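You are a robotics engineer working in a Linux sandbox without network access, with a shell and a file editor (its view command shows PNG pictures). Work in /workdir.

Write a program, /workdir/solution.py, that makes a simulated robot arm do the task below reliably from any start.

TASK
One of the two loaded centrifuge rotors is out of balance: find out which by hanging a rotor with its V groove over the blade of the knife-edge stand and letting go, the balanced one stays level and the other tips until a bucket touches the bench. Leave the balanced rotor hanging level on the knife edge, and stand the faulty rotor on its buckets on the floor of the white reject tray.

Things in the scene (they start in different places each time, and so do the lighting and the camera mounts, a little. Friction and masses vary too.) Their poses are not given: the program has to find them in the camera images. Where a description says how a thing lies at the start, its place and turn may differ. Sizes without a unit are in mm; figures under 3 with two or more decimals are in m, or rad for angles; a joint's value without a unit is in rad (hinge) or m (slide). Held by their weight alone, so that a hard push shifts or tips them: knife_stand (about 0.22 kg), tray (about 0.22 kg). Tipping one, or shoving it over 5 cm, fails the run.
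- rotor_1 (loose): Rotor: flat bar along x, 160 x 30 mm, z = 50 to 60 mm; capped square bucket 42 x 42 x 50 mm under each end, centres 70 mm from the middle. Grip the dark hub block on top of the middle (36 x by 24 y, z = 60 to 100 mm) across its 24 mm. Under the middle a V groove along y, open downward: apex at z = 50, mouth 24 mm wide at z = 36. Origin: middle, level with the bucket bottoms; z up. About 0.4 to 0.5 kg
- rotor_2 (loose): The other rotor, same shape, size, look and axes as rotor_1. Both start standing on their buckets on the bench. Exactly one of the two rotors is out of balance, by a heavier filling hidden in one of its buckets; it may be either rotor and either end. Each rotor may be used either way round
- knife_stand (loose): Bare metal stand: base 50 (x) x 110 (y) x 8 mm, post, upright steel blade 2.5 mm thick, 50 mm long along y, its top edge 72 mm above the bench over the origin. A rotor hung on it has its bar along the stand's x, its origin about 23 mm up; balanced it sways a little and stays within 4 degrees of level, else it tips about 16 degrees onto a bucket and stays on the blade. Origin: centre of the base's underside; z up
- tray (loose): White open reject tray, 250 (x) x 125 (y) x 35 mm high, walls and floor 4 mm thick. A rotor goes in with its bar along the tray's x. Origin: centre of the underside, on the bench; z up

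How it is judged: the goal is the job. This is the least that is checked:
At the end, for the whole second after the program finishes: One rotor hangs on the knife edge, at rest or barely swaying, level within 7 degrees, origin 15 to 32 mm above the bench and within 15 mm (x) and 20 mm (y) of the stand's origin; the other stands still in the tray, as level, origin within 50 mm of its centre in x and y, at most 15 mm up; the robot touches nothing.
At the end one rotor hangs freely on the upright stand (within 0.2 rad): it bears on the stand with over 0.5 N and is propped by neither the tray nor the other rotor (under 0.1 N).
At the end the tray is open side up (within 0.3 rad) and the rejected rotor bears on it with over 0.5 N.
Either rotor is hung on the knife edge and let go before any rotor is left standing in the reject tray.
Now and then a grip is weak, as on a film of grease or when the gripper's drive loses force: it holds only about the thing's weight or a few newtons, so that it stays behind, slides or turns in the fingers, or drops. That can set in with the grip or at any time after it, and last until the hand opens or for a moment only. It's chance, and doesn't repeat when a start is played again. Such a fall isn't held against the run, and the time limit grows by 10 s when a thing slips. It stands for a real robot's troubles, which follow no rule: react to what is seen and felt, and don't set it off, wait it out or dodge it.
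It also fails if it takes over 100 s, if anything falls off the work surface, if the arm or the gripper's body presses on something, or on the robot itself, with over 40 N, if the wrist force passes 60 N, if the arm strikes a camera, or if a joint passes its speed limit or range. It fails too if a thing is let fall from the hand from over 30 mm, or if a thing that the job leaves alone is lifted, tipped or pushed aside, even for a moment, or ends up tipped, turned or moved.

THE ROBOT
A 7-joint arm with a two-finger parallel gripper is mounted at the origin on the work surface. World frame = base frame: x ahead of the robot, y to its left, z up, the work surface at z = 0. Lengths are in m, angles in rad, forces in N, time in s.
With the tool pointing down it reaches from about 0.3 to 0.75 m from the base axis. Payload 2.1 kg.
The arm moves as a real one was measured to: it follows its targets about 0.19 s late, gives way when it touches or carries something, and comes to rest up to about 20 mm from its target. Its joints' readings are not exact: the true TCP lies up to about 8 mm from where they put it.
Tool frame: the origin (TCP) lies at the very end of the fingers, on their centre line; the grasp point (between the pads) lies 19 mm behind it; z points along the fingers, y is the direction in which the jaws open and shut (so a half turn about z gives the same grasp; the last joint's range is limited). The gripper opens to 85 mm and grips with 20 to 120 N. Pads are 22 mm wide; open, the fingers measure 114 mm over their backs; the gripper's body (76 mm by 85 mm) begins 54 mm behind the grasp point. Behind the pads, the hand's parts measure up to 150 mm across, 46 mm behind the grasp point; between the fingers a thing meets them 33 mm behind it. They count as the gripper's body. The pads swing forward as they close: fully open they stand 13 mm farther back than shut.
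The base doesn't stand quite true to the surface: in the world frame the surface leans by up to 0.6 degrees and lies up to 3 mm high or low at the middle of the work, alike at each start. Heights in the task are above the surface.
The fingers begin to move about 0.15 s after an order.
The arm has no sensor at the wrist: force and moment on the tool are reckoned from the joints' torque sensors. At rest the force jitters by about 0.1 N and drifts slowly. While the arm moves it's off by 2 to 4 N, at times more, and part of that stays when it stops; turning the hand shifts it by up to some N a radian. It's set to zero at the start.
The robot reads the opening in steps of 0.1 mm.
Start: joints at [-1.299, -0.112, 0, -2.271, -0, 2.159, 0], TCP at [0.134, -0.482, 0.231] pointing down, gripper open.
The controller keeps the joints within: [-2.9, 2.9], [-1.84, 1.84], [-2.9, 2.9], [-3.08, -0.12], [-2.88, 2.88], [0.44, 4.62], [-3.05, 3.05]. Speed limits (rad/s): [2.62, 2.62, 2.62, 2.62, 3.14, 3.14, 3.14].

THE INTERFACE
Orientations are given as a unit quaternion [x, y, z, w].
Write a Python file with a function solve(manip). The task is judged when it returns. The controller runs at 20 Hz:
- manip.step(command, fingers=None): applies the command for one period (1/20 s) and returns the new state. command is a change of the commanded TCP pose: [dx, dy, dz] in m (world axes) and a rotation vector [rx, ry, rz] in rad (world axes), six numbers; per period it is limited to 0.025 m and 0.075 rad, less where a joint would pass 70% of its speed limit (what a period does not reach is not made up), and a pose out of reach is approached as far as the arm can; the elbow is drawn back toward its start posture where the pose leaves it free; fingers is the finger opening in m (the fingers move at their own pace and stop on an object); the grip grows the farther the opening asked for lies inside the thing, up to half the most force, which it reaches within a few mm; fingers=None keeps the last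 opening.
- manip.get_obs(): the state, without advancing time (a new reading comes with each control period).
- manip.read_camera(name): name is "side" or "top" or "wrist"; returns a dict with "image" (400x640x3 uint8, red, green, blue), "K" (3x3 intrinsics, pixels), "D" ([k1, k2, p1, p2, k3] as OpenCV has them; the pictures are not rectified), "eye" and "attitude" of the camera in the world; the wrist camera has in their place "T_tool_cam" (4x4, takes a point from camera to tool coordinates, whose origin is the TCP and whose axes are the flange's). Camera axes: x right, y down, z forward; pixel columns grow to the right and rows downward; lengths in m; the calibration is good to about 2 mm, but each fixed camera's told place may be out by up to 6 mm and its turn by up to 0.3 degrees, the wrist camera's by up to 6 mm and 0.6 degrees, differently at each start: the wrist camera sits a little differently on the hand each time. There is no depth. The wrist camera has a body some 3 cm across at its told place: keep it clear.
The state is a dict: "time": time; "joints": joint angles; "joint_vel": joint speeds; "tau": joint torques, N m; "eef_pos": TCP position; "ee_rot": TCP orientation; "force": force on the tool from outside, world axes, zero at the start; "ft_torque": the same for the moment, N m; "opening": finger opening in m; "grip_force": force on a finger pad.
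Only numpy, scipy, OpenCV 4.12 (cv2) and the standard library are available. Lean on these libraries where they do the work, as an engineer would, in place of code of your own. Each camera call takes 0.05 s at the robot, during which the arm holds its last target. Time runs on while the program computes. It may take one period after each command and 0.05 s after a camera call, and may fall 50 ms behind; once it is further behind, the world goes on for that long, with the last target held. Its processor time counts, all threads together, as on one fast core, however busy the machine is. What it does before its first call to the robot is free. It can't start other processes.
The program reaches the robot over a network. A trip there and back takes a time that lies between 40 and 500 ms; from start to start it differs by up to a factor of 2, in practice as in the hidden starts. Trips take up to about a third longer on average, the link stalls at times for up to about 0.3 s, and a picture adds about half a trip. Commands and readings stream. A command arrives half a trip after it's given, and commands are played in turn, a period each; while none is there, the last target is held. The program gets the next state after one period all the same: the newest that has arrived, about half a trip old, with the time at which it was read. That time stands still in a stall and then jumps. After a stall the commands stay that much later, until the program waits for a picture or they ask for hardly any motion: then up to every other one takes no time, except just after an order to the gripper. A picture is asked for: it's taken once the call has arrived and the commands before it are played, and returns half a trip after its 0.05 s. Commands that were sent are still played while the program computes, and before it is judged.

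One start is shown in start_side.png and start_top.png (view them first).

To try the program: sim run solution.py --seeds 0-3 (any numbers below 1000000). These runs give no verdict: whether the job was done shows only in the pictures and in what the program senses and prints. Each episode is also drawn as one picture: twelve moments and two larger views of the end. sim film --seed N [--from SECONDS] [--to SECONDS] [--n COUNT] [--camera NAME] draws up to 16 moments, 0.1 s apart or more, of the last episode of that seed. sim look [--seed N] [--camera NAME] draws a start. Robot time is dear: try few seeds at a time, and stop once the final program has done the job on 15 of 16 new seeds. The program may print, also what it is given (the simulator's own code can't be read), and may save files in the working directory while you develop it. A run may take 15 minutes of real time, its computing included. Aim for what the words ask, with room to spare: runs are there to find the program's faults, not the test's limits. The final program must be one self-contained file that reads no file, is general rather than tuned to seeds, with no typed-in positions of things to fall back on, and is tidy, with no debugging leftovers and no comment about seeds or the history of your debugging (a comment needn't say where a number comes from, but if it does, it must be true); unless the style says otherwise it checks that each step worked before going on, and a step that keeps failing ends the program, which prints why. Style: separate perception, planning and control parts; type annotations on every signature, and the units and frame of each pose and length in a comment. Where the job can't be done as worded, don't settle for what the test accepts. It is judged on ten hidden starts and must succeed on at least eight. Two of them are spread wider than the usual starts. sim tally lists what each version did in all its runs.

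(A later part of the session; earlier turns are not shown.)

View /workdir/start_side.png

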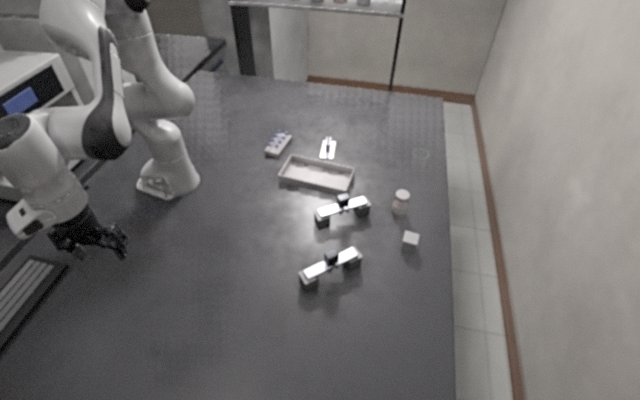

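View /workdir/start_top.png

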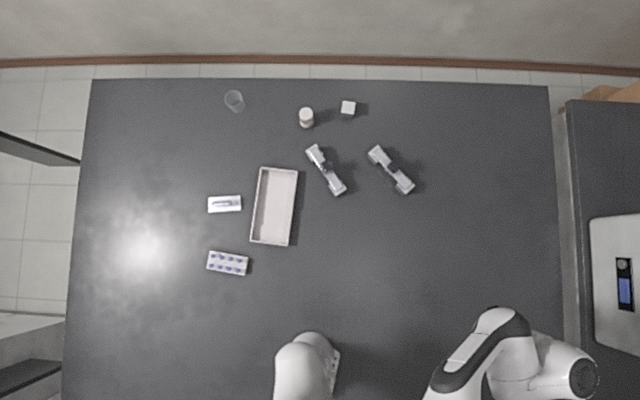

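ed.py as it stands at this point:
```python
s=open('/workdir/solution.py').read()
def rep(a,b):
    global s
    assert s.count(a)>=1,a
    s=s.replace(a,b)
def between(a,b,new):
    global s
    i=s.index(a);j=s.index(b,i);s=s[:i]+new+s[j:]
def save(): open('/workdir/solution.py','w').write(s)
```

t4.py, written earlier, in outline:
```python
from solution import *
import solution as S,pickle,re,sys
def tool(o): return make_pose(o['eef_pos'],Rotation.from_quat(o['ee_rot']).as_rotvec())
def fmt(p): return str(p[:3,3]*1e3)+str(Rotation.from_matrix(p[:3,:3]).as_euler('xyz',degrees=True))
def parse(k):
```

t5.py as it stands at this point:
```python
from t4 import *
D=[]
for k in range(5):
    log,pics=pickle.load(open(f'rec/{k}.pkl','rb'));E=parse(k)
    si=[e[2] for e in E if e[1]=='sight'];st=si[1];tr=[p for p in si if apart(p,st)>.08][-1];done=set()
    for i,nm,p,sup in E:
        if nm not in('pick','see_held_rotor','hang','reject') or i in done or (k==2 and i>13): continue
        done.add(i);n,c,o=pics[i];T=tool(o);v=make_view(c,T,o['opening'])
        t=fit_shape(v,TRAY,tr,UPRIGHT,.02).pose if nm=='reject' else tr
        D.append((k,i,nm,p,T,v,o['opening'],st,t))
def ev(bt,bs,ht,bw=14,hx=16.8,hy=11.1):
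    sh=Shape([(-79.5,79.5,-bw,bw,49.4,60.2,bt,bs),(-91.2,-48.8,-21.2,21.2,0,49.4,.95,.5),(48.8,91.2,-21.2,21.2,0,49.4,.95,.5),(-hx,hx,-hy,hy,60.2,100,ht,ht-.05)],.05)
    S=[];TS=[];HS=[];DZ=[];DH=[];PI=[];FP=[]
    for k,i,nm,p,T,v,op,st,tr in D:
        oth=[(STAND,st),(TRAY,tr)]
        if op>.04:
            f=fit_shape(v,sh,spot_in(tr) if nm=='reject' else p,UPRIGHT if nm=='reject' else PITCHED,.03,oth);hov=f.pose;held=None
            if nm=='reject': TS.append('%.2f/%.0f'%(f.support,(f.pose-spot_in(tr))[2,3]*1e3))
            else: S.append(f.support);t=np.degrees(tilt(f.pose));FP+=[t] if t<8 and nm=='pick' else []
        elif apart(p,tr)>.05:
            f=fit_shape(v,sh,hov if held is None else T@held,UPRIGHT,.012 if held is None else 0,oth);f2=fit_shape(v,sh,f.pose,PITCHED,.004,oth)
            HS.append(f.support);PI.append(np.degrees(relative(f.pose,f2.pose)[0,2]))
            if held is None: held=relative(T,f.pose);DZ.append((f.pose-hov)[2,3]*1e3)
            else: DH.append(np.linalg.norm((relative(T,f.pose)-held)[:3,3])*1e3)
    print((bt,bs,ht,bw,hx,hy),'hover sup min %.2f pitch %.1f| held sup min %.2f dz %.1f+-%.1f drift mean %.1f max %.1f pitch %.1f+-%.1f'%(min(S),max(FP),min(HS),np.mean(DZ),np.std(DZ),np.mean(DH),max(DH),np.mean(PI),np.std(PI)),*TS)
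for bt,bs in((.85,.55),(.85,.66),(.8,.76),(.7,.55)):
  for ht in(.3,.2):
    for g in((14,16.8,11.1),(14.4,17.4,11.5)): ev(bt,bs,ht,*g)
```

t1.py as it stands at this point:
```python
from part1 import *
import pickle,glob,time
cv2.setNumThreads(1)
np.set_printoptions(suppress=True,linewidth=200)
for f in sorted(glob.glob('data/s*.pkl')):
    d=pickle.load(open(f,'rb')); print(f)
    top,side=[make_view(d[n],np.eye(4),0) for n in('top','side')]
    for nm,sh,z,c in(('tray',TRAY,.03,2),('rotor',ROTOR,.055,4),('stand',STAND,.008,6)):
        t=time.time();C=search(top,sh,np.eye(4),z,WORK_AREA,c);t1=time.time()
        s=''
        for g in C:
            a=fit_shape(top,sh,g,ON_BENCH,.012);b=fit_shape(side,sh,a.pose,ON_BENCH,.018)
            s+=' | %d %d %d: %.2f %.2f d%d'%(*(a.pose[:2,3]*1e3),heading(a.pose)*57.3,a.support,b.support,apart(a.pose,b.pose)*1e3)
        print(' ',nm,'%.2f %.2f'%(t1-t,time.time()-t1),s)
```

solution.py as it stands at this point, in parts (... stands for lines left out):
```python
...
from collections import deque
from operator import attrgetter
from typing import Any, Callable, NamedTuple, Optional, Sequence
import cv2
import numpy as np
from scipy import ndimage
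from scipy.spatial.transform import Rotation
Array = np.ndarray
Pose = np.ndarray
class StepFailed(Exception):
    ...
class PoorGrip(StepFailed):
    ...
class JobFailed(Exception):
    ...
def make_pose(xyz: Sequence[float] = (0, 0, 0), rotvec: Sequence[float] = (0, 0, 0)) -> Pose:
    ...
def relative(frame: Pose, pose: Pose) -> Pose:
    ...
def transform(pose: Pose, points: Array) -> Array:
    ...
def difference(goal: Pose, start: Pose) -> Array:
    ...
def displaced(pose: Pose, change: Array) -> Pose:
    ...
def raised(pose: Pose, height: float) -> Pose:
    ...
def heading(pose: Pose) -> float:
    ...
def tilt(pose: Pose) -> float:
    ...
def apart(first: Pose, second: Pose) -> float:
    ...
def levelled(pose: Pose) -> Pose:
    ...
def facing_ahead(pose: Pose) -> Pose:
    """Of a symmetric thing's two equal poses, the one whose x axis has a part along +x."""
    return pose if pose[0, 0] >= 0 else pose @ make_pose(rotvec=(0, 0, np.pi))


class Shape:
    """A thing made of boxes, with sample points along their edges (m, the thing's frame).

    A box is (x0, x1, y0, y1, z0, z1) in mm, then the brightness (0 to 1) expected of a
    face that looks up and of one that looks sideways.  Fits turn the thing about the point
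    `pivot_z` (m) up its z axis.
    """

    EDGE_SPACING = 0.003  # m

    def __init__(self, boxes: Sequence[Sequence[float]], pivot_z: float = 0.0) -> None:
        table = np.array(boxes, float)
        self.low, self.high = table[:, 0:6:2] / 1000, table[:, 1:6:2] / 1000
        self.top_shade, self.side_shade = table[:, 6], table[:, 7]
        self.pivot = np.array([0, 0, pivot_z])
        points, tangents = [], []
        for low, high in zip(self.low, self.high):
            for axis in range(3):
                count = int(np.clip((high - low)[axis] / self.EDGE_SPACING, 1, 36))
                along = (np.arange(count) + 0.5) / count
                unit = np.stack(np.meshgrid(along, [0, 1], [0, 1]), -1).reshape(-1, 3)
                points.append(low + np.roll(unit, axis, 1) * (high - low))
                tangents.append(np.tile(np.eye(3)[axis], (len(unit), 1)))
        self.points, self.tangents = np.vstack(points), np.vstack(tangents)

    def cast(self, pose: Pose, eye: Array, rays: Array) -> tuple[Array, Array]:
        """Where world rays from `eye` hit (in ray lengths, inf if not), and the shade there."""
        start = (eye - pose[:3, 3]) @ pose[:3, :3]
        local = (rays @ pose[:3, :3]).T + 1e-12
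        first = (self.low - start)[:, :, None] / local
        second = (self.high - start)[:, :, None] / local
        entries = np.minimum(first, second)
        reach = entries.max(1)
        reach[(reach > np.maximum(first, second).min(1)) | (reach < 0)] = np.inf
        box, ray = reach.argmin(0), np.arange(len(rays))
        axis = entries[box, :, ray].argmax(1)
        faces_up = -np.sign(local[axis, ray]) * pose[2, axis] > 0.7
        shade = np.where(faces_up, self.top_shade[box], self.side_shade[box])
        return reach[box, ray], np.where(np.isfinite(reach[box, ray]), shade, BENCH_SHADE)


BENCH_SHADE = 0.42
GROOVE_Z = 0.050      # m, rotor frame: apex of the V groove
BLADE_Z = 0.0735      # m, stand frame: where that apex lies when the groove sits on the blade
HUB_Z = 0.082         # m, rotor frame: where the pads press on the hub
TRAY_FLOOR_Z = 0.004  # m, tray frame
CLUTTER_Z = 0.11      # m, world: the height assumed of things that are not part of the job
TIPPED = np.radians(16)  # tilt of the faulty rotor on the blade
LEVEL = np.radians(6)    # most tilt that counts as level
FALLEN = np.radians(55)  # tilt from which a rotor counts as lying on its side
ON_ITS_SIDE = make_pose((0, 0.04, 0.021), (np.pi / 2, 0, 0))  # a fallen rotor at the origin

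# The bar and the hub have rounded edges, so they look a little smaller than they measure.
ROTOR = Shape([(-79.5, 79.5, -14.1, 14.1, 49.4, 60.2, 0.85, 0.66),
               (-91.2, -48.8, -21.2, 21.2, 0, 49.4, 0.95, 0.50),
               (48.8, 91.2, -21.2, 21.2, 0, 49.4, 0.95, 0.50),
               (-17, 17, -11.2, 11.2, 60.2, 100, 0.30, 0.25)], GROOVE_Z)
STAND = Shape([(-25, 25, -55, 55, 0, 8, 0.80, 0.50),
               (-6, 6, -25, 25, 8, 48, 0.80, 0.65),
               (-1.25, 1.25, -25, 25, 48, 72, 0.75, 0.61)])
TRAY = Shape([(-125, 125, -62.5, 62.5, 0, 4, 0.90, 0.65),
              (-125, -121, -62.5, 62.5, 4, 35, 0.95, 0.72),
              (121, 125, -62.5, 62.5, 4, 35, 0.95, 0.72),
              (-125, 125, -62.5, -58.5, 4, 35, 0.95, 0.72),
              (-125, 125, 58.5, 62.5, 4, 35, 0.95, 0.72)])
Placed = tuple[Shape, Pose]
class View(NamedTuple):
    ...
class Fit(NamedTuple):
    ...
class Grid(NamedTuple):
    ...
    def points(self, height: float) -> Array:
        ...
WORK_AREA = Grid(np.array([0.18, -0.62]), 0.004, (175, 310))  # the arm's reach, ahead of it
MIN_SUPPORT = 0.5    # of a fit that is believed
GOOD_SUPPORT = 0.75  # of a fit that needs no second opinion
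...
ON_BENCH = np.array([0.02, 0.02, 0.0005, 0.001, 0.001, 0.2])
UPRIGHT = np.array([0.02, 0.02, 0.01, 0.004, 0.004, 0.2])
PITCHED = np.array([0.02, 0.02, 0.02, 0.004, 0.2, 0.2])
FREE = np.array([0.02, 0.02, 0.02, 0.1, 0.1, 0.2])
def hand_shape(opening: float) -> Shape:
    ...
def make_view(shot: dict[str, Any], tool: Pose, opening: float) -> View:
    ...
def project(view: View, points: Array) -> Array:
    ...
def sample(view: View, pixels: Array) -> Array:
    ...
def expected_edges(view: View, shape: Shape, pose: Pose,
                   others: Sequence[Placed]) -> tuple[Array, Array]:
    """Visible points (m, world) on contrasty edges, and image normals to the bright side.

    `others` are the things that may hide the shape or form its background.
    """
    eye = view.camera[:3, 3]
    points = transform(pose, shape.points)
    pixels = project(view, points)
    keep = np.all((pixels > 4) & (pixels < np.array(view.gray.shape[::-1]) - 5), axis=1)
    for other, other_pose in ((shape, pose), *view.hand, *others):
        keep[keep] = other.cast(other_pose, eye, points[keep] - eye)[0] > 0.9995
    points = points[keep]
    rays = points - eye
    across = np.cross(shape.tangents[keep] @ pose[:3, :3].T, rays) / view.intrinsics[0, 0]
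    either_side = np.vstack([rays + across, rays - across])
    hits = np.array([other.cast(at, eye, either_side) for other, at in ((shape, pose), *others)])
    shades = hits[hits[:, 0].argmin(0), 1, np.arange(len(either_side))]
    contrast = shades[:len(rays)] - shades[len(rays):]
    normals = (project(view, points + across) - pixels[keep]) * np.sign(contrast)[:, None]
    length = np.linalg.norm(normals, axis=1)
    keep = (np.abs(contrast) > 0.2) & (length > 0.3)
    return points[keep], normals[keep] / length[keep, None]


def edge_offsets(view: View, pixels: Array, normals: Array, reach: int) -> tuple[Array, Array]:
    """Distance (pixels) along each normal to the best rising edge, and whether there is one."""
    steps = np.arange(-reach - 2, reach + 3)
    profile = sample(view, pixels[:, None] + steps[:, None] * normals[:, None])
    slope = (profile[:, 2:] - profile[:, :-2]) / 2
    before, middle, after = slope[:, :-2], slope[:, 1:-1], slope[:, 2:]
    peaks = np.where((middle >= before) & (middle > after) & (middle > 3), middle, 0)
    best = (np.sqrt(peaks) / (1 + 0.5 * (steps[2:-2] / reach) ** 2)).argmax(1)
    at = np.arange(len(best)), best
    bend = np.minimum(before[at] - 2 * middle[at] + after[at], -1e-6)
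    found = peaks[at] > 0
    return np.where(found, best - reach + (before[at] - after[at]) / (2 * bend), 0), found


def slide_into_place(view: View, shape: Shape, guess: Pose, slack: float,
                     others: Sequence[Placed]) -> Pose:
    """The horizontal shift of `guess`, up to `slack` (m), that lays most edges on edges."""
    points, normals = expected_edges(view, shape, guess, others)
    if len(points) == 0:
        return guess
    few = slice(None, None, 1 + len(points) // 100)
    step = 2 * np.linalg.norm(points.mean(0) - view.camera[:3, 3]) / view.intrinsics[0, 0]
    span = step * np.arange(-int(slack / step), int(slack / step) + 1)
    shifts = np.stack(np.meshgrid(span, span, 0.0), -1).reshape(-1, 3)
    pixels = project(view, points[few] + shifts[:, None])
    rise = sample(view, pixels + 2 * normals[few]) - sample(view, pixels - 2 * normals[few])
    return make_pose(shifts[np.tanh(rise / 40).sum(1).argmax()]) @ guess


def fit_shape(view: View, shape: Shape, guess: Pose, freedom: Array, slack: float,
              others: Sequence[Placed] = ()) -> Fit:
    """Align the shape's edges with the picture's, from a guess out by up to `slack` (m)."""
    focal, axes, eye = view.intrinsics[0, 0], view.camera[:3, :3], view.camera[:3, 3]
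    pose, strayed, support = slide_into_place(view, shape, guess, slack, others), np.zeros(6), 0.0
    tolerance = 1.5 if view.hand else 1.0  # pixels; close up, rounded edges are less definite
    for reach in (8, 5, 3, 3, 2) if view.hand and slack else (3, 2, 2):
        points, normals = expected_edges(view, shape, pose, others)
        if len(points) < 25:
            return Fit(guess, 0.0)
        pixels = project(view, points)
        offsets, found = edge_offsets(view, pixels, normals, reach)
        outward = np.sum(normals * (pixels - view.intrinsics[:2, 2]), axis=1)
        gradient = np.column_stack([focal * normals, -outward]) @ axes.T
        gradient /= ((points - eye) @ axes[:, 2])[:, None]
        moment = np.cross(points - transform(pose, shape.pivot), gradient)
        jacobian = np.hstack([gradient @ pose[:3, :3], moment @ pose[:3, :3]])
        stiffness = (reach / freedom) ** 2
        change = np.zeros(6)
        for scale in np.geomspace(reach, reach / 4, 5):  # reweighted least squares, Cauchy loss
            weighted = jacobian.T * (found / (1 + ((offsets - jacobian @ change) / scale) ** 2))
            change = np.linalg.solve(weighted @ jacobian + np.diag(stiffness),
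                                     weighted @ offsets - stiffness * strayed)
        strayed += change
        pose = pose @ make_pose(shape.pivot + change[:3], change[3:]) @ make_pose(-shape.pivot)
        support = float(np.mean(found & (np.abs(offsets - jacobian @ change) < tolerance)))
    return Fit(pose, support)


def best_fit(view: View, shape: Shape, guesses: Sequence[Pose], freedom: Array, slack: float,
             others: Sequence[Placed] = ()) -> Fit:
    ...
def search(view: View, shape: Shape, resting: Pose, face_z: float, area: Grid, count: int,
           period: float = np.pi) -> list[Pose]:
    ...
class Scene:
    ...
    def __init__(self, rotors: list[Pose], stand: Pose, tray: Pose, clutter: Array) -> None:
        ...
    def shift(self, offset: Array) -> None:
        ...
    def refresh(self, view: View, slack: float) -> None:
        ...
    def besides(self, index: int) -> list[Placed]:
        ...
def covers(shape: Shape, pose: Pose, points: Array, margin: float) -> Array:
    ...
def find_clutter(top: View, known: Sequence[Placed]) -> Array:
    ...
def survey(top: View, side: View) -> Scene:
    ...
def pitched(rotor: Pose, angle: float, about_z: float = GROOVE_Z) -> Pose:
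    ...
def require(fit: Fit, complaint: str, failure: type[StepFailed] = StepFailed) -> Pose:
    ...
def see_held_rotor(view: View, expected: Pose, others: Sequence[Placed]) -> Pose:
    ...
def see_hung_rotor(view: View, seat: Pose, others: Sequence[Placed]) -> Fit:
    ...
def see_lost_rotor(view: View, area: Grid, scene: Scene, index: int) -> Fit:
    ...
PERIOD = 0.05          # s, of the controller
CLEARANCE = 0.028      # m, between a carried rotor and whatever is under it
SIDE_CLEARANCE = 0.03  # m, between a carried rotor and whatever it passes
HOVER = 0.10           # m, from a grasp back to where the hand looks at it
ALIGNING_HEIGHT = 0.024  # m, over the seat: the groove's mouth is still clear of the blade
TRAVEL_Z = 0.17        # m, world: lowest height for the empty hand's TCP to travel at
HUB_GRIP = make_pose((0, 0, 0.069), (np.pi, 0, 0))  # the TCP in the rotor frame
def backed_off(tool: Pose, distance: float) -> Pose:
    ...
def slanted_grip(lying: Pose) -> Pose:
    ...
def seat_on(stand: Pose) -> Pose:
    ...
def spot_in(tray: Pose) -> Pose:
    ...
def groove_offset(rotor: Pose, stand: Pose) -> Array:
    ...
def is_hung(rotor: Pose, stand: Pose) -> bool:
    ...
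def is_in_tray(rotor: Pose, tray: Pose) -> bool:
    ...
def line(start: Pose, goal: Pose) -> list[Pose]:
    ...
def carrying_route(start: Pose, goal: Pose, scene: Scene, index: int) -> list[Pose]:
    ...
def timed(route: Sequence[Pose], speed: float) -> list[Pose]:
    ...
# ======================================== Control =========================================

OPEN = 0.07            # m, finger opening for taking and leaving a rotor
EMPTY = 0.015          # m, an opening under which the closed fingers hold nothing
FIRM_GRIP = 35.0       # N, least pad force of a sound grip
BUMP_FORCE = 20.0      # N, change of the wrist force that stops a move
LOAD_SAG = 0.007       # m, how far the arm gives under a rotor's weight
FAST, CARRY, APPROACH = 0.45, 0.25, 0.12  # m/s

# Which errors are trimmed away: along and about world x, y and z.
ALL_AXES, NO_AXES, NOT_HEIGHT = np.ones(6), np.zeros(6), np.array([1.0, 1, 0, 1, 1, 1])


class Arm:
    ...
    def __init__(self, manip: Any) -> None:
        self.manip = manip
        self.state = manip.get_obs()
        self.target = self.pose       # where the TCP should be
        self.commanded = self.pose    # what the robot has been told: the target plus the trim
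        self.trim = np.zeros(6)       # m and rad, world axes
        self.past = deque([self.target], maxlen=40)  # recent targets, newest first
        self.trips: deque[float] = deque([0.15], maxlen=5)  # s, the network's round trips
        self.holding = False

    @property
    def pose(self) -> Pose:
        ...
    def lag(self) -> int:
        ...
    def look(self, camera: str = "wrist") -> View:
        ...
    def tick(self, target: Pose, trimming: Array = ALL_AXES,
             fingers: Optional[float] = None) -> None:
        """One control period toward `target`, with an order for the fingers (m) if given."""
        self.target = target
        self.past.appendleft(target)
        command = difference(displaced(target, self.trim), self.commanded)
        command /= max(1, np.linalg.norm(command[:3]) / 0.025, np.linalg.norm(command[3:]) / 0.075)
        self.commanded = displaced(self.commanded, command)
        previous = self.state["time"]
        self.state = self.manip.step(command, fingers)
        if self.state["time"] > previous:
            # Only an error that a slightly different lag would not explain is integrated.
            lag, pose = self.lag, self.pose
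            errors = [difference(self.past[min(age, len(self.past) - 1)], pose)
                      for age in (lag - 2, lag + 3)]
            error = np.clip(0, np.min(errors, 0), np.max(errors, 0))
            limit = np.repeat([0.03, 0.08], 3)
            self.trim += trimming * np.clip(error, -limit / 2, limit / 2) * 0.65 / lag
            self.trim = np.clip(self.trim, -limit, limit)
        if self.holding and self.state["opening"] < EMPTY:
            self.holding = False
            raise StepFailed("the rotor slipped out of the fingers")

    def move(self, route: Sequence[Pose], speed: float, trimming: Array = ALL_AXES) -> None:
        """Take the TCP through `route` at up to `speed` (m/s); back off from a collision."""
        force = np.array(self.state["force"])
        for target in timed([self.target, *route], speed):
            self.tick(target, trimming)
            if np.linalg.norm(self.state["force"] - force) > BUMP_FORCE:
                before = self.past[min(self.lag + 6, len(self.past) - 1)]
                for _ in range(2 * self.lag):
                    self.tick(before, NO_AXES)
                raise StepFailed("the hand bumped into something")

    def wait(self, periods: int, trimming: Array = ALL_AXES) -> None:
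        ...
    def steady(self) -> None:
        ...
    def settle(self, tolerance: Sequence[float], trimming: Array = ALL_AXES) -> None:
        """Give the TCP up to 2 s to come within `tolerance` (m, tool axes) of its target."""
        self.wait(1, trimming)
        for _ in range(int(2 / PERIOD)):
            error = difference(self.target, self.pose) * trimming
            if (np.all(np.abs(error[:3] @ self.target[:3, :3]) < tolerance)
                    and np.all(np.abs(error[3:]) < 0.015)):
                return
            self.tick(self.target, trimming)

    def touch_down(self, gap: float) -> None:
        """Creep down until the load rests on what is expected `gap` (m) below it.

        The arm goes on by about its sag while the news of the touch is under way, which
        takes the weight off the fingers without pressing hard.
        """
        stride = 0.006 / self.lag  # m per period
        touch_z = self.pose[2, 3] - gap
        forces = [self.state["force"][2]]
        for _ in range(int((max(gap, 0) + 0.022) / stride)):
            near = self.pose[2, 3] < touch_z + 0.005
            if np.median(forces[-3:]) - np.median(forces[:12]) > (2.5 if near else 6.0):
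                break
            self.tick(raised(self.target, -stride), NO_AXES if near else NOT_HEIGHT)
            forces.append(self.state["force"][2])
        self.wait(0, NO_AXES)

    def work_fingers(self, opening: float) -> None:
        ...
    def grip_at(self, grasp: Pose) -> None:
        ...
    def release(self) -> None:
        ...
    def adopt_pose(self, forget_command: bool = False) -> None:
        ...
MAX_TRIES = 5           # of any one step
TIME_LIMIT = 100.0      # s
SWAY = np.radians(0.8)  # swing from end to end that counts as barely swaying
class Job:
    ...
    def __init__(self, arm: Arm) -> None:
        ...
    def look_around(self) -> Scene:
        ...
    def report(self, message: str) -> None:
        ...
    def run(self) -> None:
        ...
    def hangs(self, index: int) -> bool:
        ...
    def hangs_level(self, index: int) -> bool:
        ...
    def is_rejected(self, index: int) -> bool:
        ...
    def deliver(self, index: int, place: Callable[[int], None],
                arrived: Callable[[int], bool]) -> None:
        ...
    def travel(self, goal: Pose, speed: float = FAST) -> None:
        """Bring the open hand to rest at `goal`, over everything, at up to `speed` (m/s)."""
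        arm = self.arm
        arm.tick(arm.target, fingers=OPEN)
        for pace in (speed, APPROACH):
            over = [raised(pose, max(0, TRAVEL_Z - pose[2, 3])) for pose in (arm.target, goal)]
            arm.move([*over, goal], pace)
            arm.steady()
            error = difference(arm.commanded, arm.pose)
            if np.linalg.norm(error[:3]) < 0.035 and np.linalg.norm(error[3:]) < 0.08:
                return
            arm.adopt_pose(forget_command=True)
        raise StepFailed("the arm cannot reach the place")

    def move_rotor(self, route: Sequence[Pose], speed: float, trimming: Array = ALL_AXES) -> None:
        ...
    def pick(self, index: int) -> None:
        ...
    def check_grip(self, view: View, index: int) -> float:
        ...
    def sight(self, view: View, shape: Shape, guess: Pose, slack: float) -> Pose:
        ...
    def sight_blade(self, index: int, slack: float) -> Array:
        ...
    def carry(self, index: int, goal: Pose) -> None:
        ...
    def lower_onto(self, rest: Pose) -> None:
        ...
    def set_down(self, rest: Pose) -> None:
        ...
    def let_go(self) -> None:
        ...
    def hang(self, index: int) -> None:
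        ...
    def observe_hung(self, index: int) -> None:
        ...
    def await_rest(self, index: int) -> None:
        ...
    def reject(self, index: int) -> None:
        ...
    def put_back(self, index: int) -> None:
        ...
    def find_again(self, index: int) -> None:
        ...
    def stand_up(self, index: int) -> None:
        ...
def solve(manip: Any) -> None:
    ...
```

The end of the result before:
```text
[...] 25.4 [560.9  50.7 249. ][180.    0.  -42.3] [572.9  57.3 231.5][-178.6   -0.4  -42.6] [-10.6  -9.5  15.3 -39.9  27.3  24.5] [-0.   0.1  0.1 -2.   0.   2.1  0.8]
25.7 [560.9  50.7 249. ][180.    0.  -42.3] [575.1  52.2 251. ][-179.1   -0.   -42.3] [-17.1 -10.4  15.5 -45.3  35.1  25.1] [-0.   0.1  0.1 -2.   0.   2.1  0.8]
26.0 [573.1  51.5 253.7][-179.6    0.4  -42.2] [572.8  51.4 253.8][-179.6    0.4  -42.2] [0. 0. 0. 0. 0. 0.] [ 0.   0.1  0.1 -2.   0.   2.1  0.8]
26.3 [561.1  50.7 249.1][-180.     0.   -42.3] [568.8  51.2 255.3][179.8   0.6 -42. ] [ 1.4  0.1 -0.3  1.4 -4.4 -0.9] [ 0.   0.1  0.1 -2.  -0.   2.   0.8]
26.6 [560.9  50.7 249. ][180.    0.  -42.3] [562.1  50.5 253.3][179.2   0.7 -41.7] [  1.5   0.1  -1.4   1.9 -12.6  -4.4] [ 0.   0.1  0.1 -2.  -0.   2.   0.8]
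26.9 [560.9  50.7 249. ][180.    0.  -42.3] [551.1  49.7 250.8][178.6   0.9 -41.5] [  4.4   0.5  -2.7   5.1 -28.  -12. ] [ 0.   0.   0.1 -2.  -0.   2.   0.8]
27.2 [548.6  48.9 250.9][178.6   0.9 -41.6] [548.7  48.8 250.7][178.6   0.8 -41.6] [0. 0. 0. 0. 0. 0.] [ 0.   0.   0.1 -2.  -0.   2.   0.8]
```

```bash
cd /workdir; python3 - <<'E'
from ed import *
# ---- control
between("        if self.state[\"time\"] > previous:","    def move(",'''        if self.state["time"] > previous:
            self.update_trim(trimming)
        if self.holding and self.state["opening"] < EMPTY:
            self.holding = False
            raise StepFailed("the rotor slipped out of the fingers")
        if self.holding and self.state["grip_force"] > 1:
            self.last_held_at = self.pose

    def update_trim(self, trimming: Array) -> None:
        """PI control on the part of the error that a slightly different lag would not explain."""
        lag, pose = self.lag, self.pose
        errors = [difference(self.past[age], pose) for age in (lag - 2, lag + 3)]
        error = np.clip(0, np.min(errors, 0), np.max(errors, 0))
        error = np.clip(error, -MAX_TRIM / 2, MAX_TRIM / 2)
        if np.linalg.norm((errors[0] - errors[1]) * np.repeat([1, 0.4], 3)) > 0.04:
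            error = np.zeros(6)  # at speed the error says nothing about where the arm will rest
        change = 0.45 / lag * error + 0.4 * (error - self.error)
        self.trim = np.clip(self.trim + trimming * change, -MAX_TRIM, MAX_TRIM)
        self.error = error

''')
rep("deque([self.target], maxlen=40)","deque([self.target] * 40, maxlen=40)")
rep("self.past[min(self.lag + 6, len(self.past) - 1)]","self.past[self.lag + 6]")
rep('''        self.past = deque''','''        self.error = np.zeros(6)      # m and rad, world axes: the last tracking error
        self.past = deque''')
rep('''        self.holding = False

    @property''','''        self.holding = False
        self.last_held_at = self.pose  # the TCP when the fingers last felt a rotor

    @property''')
rep("FAST, CARRY","MAX_TRIM = np.repeat([0.03, 0.08], 3)     # m and rad\nFAST, CARRY")
between('''        self.wait(1, trimming)''',"    def touch_down",'''        self.wait(0, trimming)
        within = 0
        for _ in range(int(2 / PERIOD)):
            error = difference(self.target, self.pose) * trimming
            close = np.all(np.abs(error[:3] @ self.target[:3, :3]) < tolerance)
            within = within + 1 if close and np.all(np.abs(error[3:]) < 0.015) else 0
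            if within == 3:
                return
            self.tick(self.target, trimming)

''')
rep('''difference(arm.commanded, arm.pose)
            if np.linalg.norm(error[:3]) < 0.035 and np.linalg.norm(error[3:]) < 0.08''','''difference(goal, arm.pose)
            if np.linalg.norm(error[:3]) < 0.025 and np.linalg.norm(error[3:]) < 0.06''')
# ---- perception
rep('''    `pivot_z` (m) up its z axis.
''','''    `pivot_z` (m) up its z axis.  With `any_ground`, faint edges are used too and either side
    of an edge may be the brighter one, which is less exact but works on any background.
''')
rep('''pivot_z: float = 0.0) -> None:
''','''pivot_z: float = 0.0,
                 any_ground: bool = False) -> None:
        self.any_ground = any_ground
''')
between("ROTOR = Shape","STAND = Shape",'''ROTOR_BOXES = [(-79.5, 79.5, -14.1, 14.1, 49.4, 60.2, 0.85, 0.66),
               (-91.2, -48.8, -21.2, 21.2, 0, 49.4, 0.95, 0.50),
               (48.8, 91.2, -21.2, 21.2, 0, 49.4, 0.95, 0.50),
               (-17, 17, -11.2, 11.2, 60.2, 100, 0.30, 0.25)]
ROTOR = Shape(ROTOR_BOXES, GROOVE_Z)
STRAY_ROTOR = Shape(ROTOR_BOXES, GROOVE_Z, any_ground=True)
''')
rep("(np.abs(contrast) > 0.2)","(np.abs(contrast) > (0.06 if shape.any_ground else 0.2))")
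between("def edge_offsets","    steps = ",'''def edge_offsets(view: View, pixels: Array, normals: Array, reach: int,
                 either_way: bool = False) -> tuple[Array, Array]:
    """Distance (pixels) along each normal to the best rising edge, and whether there is one.

    With `either_way`, falling edges count as well.
    """
''')
rep('''profile[:, :-2]) / 2
''','''profile[:, :-2]) / 2
    slope = np.abs(slope) if either_way else slope
''')
rep("edge_offsets(view, pixels, normals, reach)","edge_offsets(view, pixels, normals, reach, shape.any_ground)")
rep('''    return make_pose(shifts''','''    rise = np.abs(rise) * 2 if shape.any_ground else rise
    return make_pose(shifts''')
save()
E
cat > t6.py <<'E'
from t4 import *
import time,glob
cv2.setNumThreads(1)
def edge_field(image, soft):
    dx,dy=(cv2.Sobel(image,-1,*o)/8 for o in((1,0),(0,1)))
    n=dx*dx+dy*dy+soft**2
    return np.dstack([(dx*dx-dy*dy)/n,2*dx*dy/n])
def search2(view,shape,resting,face_z,area,count,period=np.pi):
    plan=edge_field(sample(view,project(view,area.points(face_z))),4)
    half=int((np.linalg.norm(shape.points[:,:2],axis=1).max()+0.015)/area.cell)
    patch=Grid(np.full(2,-half*area.cell),area.cell,(2*half+1,)*2);zen=np.array([0,0,10.])
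    sh=shape.cast(resting,zen,patch.points(face_z).reshape(-1,3)-zen)[1].reshape(patch.shape).astype(np.float32)
    sh=cv2.GaussianBlur(255*sh,(0,0),.7)
    yaws=np.arange(0,period,np.pi/30);scores=[]
    for yaw in yaws:
        t=edge_field(cv2.warpAffine(sh,cv2.getRotationMatrix2D((half,half),np.degrees(yaw),1),patch.shape,borderMode=1),6)
        scores.append(sum(cv2.filter2D(plan[...,c],-1,t[...,c],borderType=0) for c in(0,1)))
    score, which = np.max(scores, 0), np.argmax(scores, 0)
    peaks = np.argwhere(score == ndimage.maximum_filter(score, 7))
    peaks = peaks[np.argsort(-score[tuple(peaks.T)])[:count]]
    return [make_pose((*(area.corner + area.cell * peak), 0), (0, 0, yaws[which[tuple(peak)]])) @ resting for peak in peaks]
out=[]
for k,i,xy in((13,5,(.55,.05)),(13,7,(.55,.05)),(13,11,(.55,.05)),(14,5,(.49,0)),(14,8,(.49,0)),(15,9,(.6,0)),(15,28,(.41,.09)),(15,31,(.41,.09)),(15,11,(.6,.25)),(2,14,(.6,.29)),(3,12,(.5,.22)),(15,33,(.41,.09))):
    log,pics=pickle.load(open(f'rec/{k}.pkl','rb'));n,c,o=pics[i];v=make_view(c,tool(o),o['opening']);t=time.time()
    area=Grid(np.array(xy)-.2,.004,(100,100));G=[]
    for s in search2(v,ROTOR,np.eye(4),.06,area,5): G+=[s]+[raised(pitched(s,a),.02) for a in(0,TIPPED,-TIPPED)]
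    G+=search2(v,ROTOR,ON_ITS_SIDE,.04,area,8,2*np.pi)
    F=sorted([fit_shape(v,STRAY_ROTOR,g,FREE,.012) for g in G],key=lambda f:-f.support)
    print(k,i,'%.2fs'%(time.time()-t),fmt(F[0].pose),[round(f.support,2) for f in F[:5]],'best other %.2f'%max([0]+[f.support for f in F if apart(f.pose,F[0].pose)>.025]))
    im=cv2.cvtColor(v.gray.astype(np.uint8),8)
    for q in project(v,expected_edges(v,STRAY_ROTOR,F[0].pose,())[0]): im[int(q[1]+.5),int(q[0]+.5)]=(0,0,255)
    out.append(im)
cv2.imwrite('m.png',np.vstack([np.hstack(out[i:i+3]) for i in range(0,12,3)]))
for f in sorted(glob.glob('data/s*.pkl')):
    d=pickle.load(open(f,'rb'));top,side=[make_view(d[n],np.eye(4),0) for n in('top','side')];sc=survey(top,side);r=[]
    for sh,z,T in((TRAY,.03,[sc.tray]),(ROTOR,.055,sc.rotors),(STAND,.008,[sc.stand])):
        for v in(top,side):
            C=search2(v,sh,np.eye(4),z,WORK_AREA,30);r.append([next((j for j,c in enumerate(C) if apart(c,t)<.03 and abs(c[:3,0]@t[:3,0])>.98),None) for t in T])
    print(r)
E
python3 t6.py
```

View /workdir/m.png

```text
13 5 0.35s [561.5  58.3   1.8][  2.6  -0.  138.9] [0.87, 0.87, 0.74, 0.7, 0.68] best other 0.68
13 7 0.30s [560.8  58.    3.1][  2.4  -1.1 139.3] [0.86, 0.86, 0.79, 0.76, 0.68] best other 0.76
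13 11 0.33s [553.9  56.9   3.9][  2.3  -1.4 138.7] [0.87, 0.86, 0.79, 0.75, 0.63] best other 0.63
14 5 0.34s [451.7 -17.3  24.9][79.5 -6.7 10.8] [0.72, 0.67, 0.64, 0.63, 0.62] best other 0.67
14 8 0.34s [452.2 -23.6  17.1][84.3 -0.5  6.2] [0.68, 0.62, 0.61, 0.56, 0.54] best other 0.62
15 9 0.31s [521.6 158.2  26.8][ -4.3  15.7 173.5] [0.92, 0.91, 0.9, 0.81, 0.8] best other 0.91
15 28 0.36s [401.6  66.3  36. ][ 92.7   0.9 156. ] [0.67, 0.46, 0.45, 0.44, 0.41] best other 0.46
15 31 0.34s [413.   73.7  38.8][ 94.2  -1.3 155.5] [0.78, 0.78, 0.78, 0.73, 0.6] best other 0.78
15 11 0.37s [524.7 183.7  21.9][  0.1   3.7 176.4] [0.55, 0.54, 0.52, 0.47, 0.4] best other 0.40
2 14 0.35s [595.3 278.5 -12. ][  0.5  -1.5 169. ] [0.85, 0.69, 0.68, 0.61, 0.59] best other 0.61
3 12 0.34s [502.9 224.   19.8][  0.2 -12.  175.2] [0.92, 0.92, 0.91, 0.61, 0.54] best other 0.54
15 33 0.36s [411.1  78.4  29.8][ 82.8  -2.7 154.1] [0.48, 0.47, 0.44, 0.4, 0.38] best other 0.47
[[0], [0], [0, 1], [0, 1], [0], [5]]
[[0], [0], [0, 1], [0, 1], [0], [1]]
[[0], [0], [0, 1], [0, 1], [0], [0]]
[[0], [0], [1, 0], [0, 1], [0], [0]]
[[0], [0], [0, 1], [0, 1], [0], [1]]
[[0], [0], [0, 1], [0, 1], [0], [0]]
[[0], [0], [1, 0], [1, 0], [0], [0]]
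[[0], [0], [1, 0], [1, 0], [0], [1]]
[[0], [0], [0, 1], [0, 1], [0], [0]]
[[0], [0], [0, 1], [1, 0], [0], [0]]
[[0], [0], [0, 1], [0, 1], [0], [0]]
```

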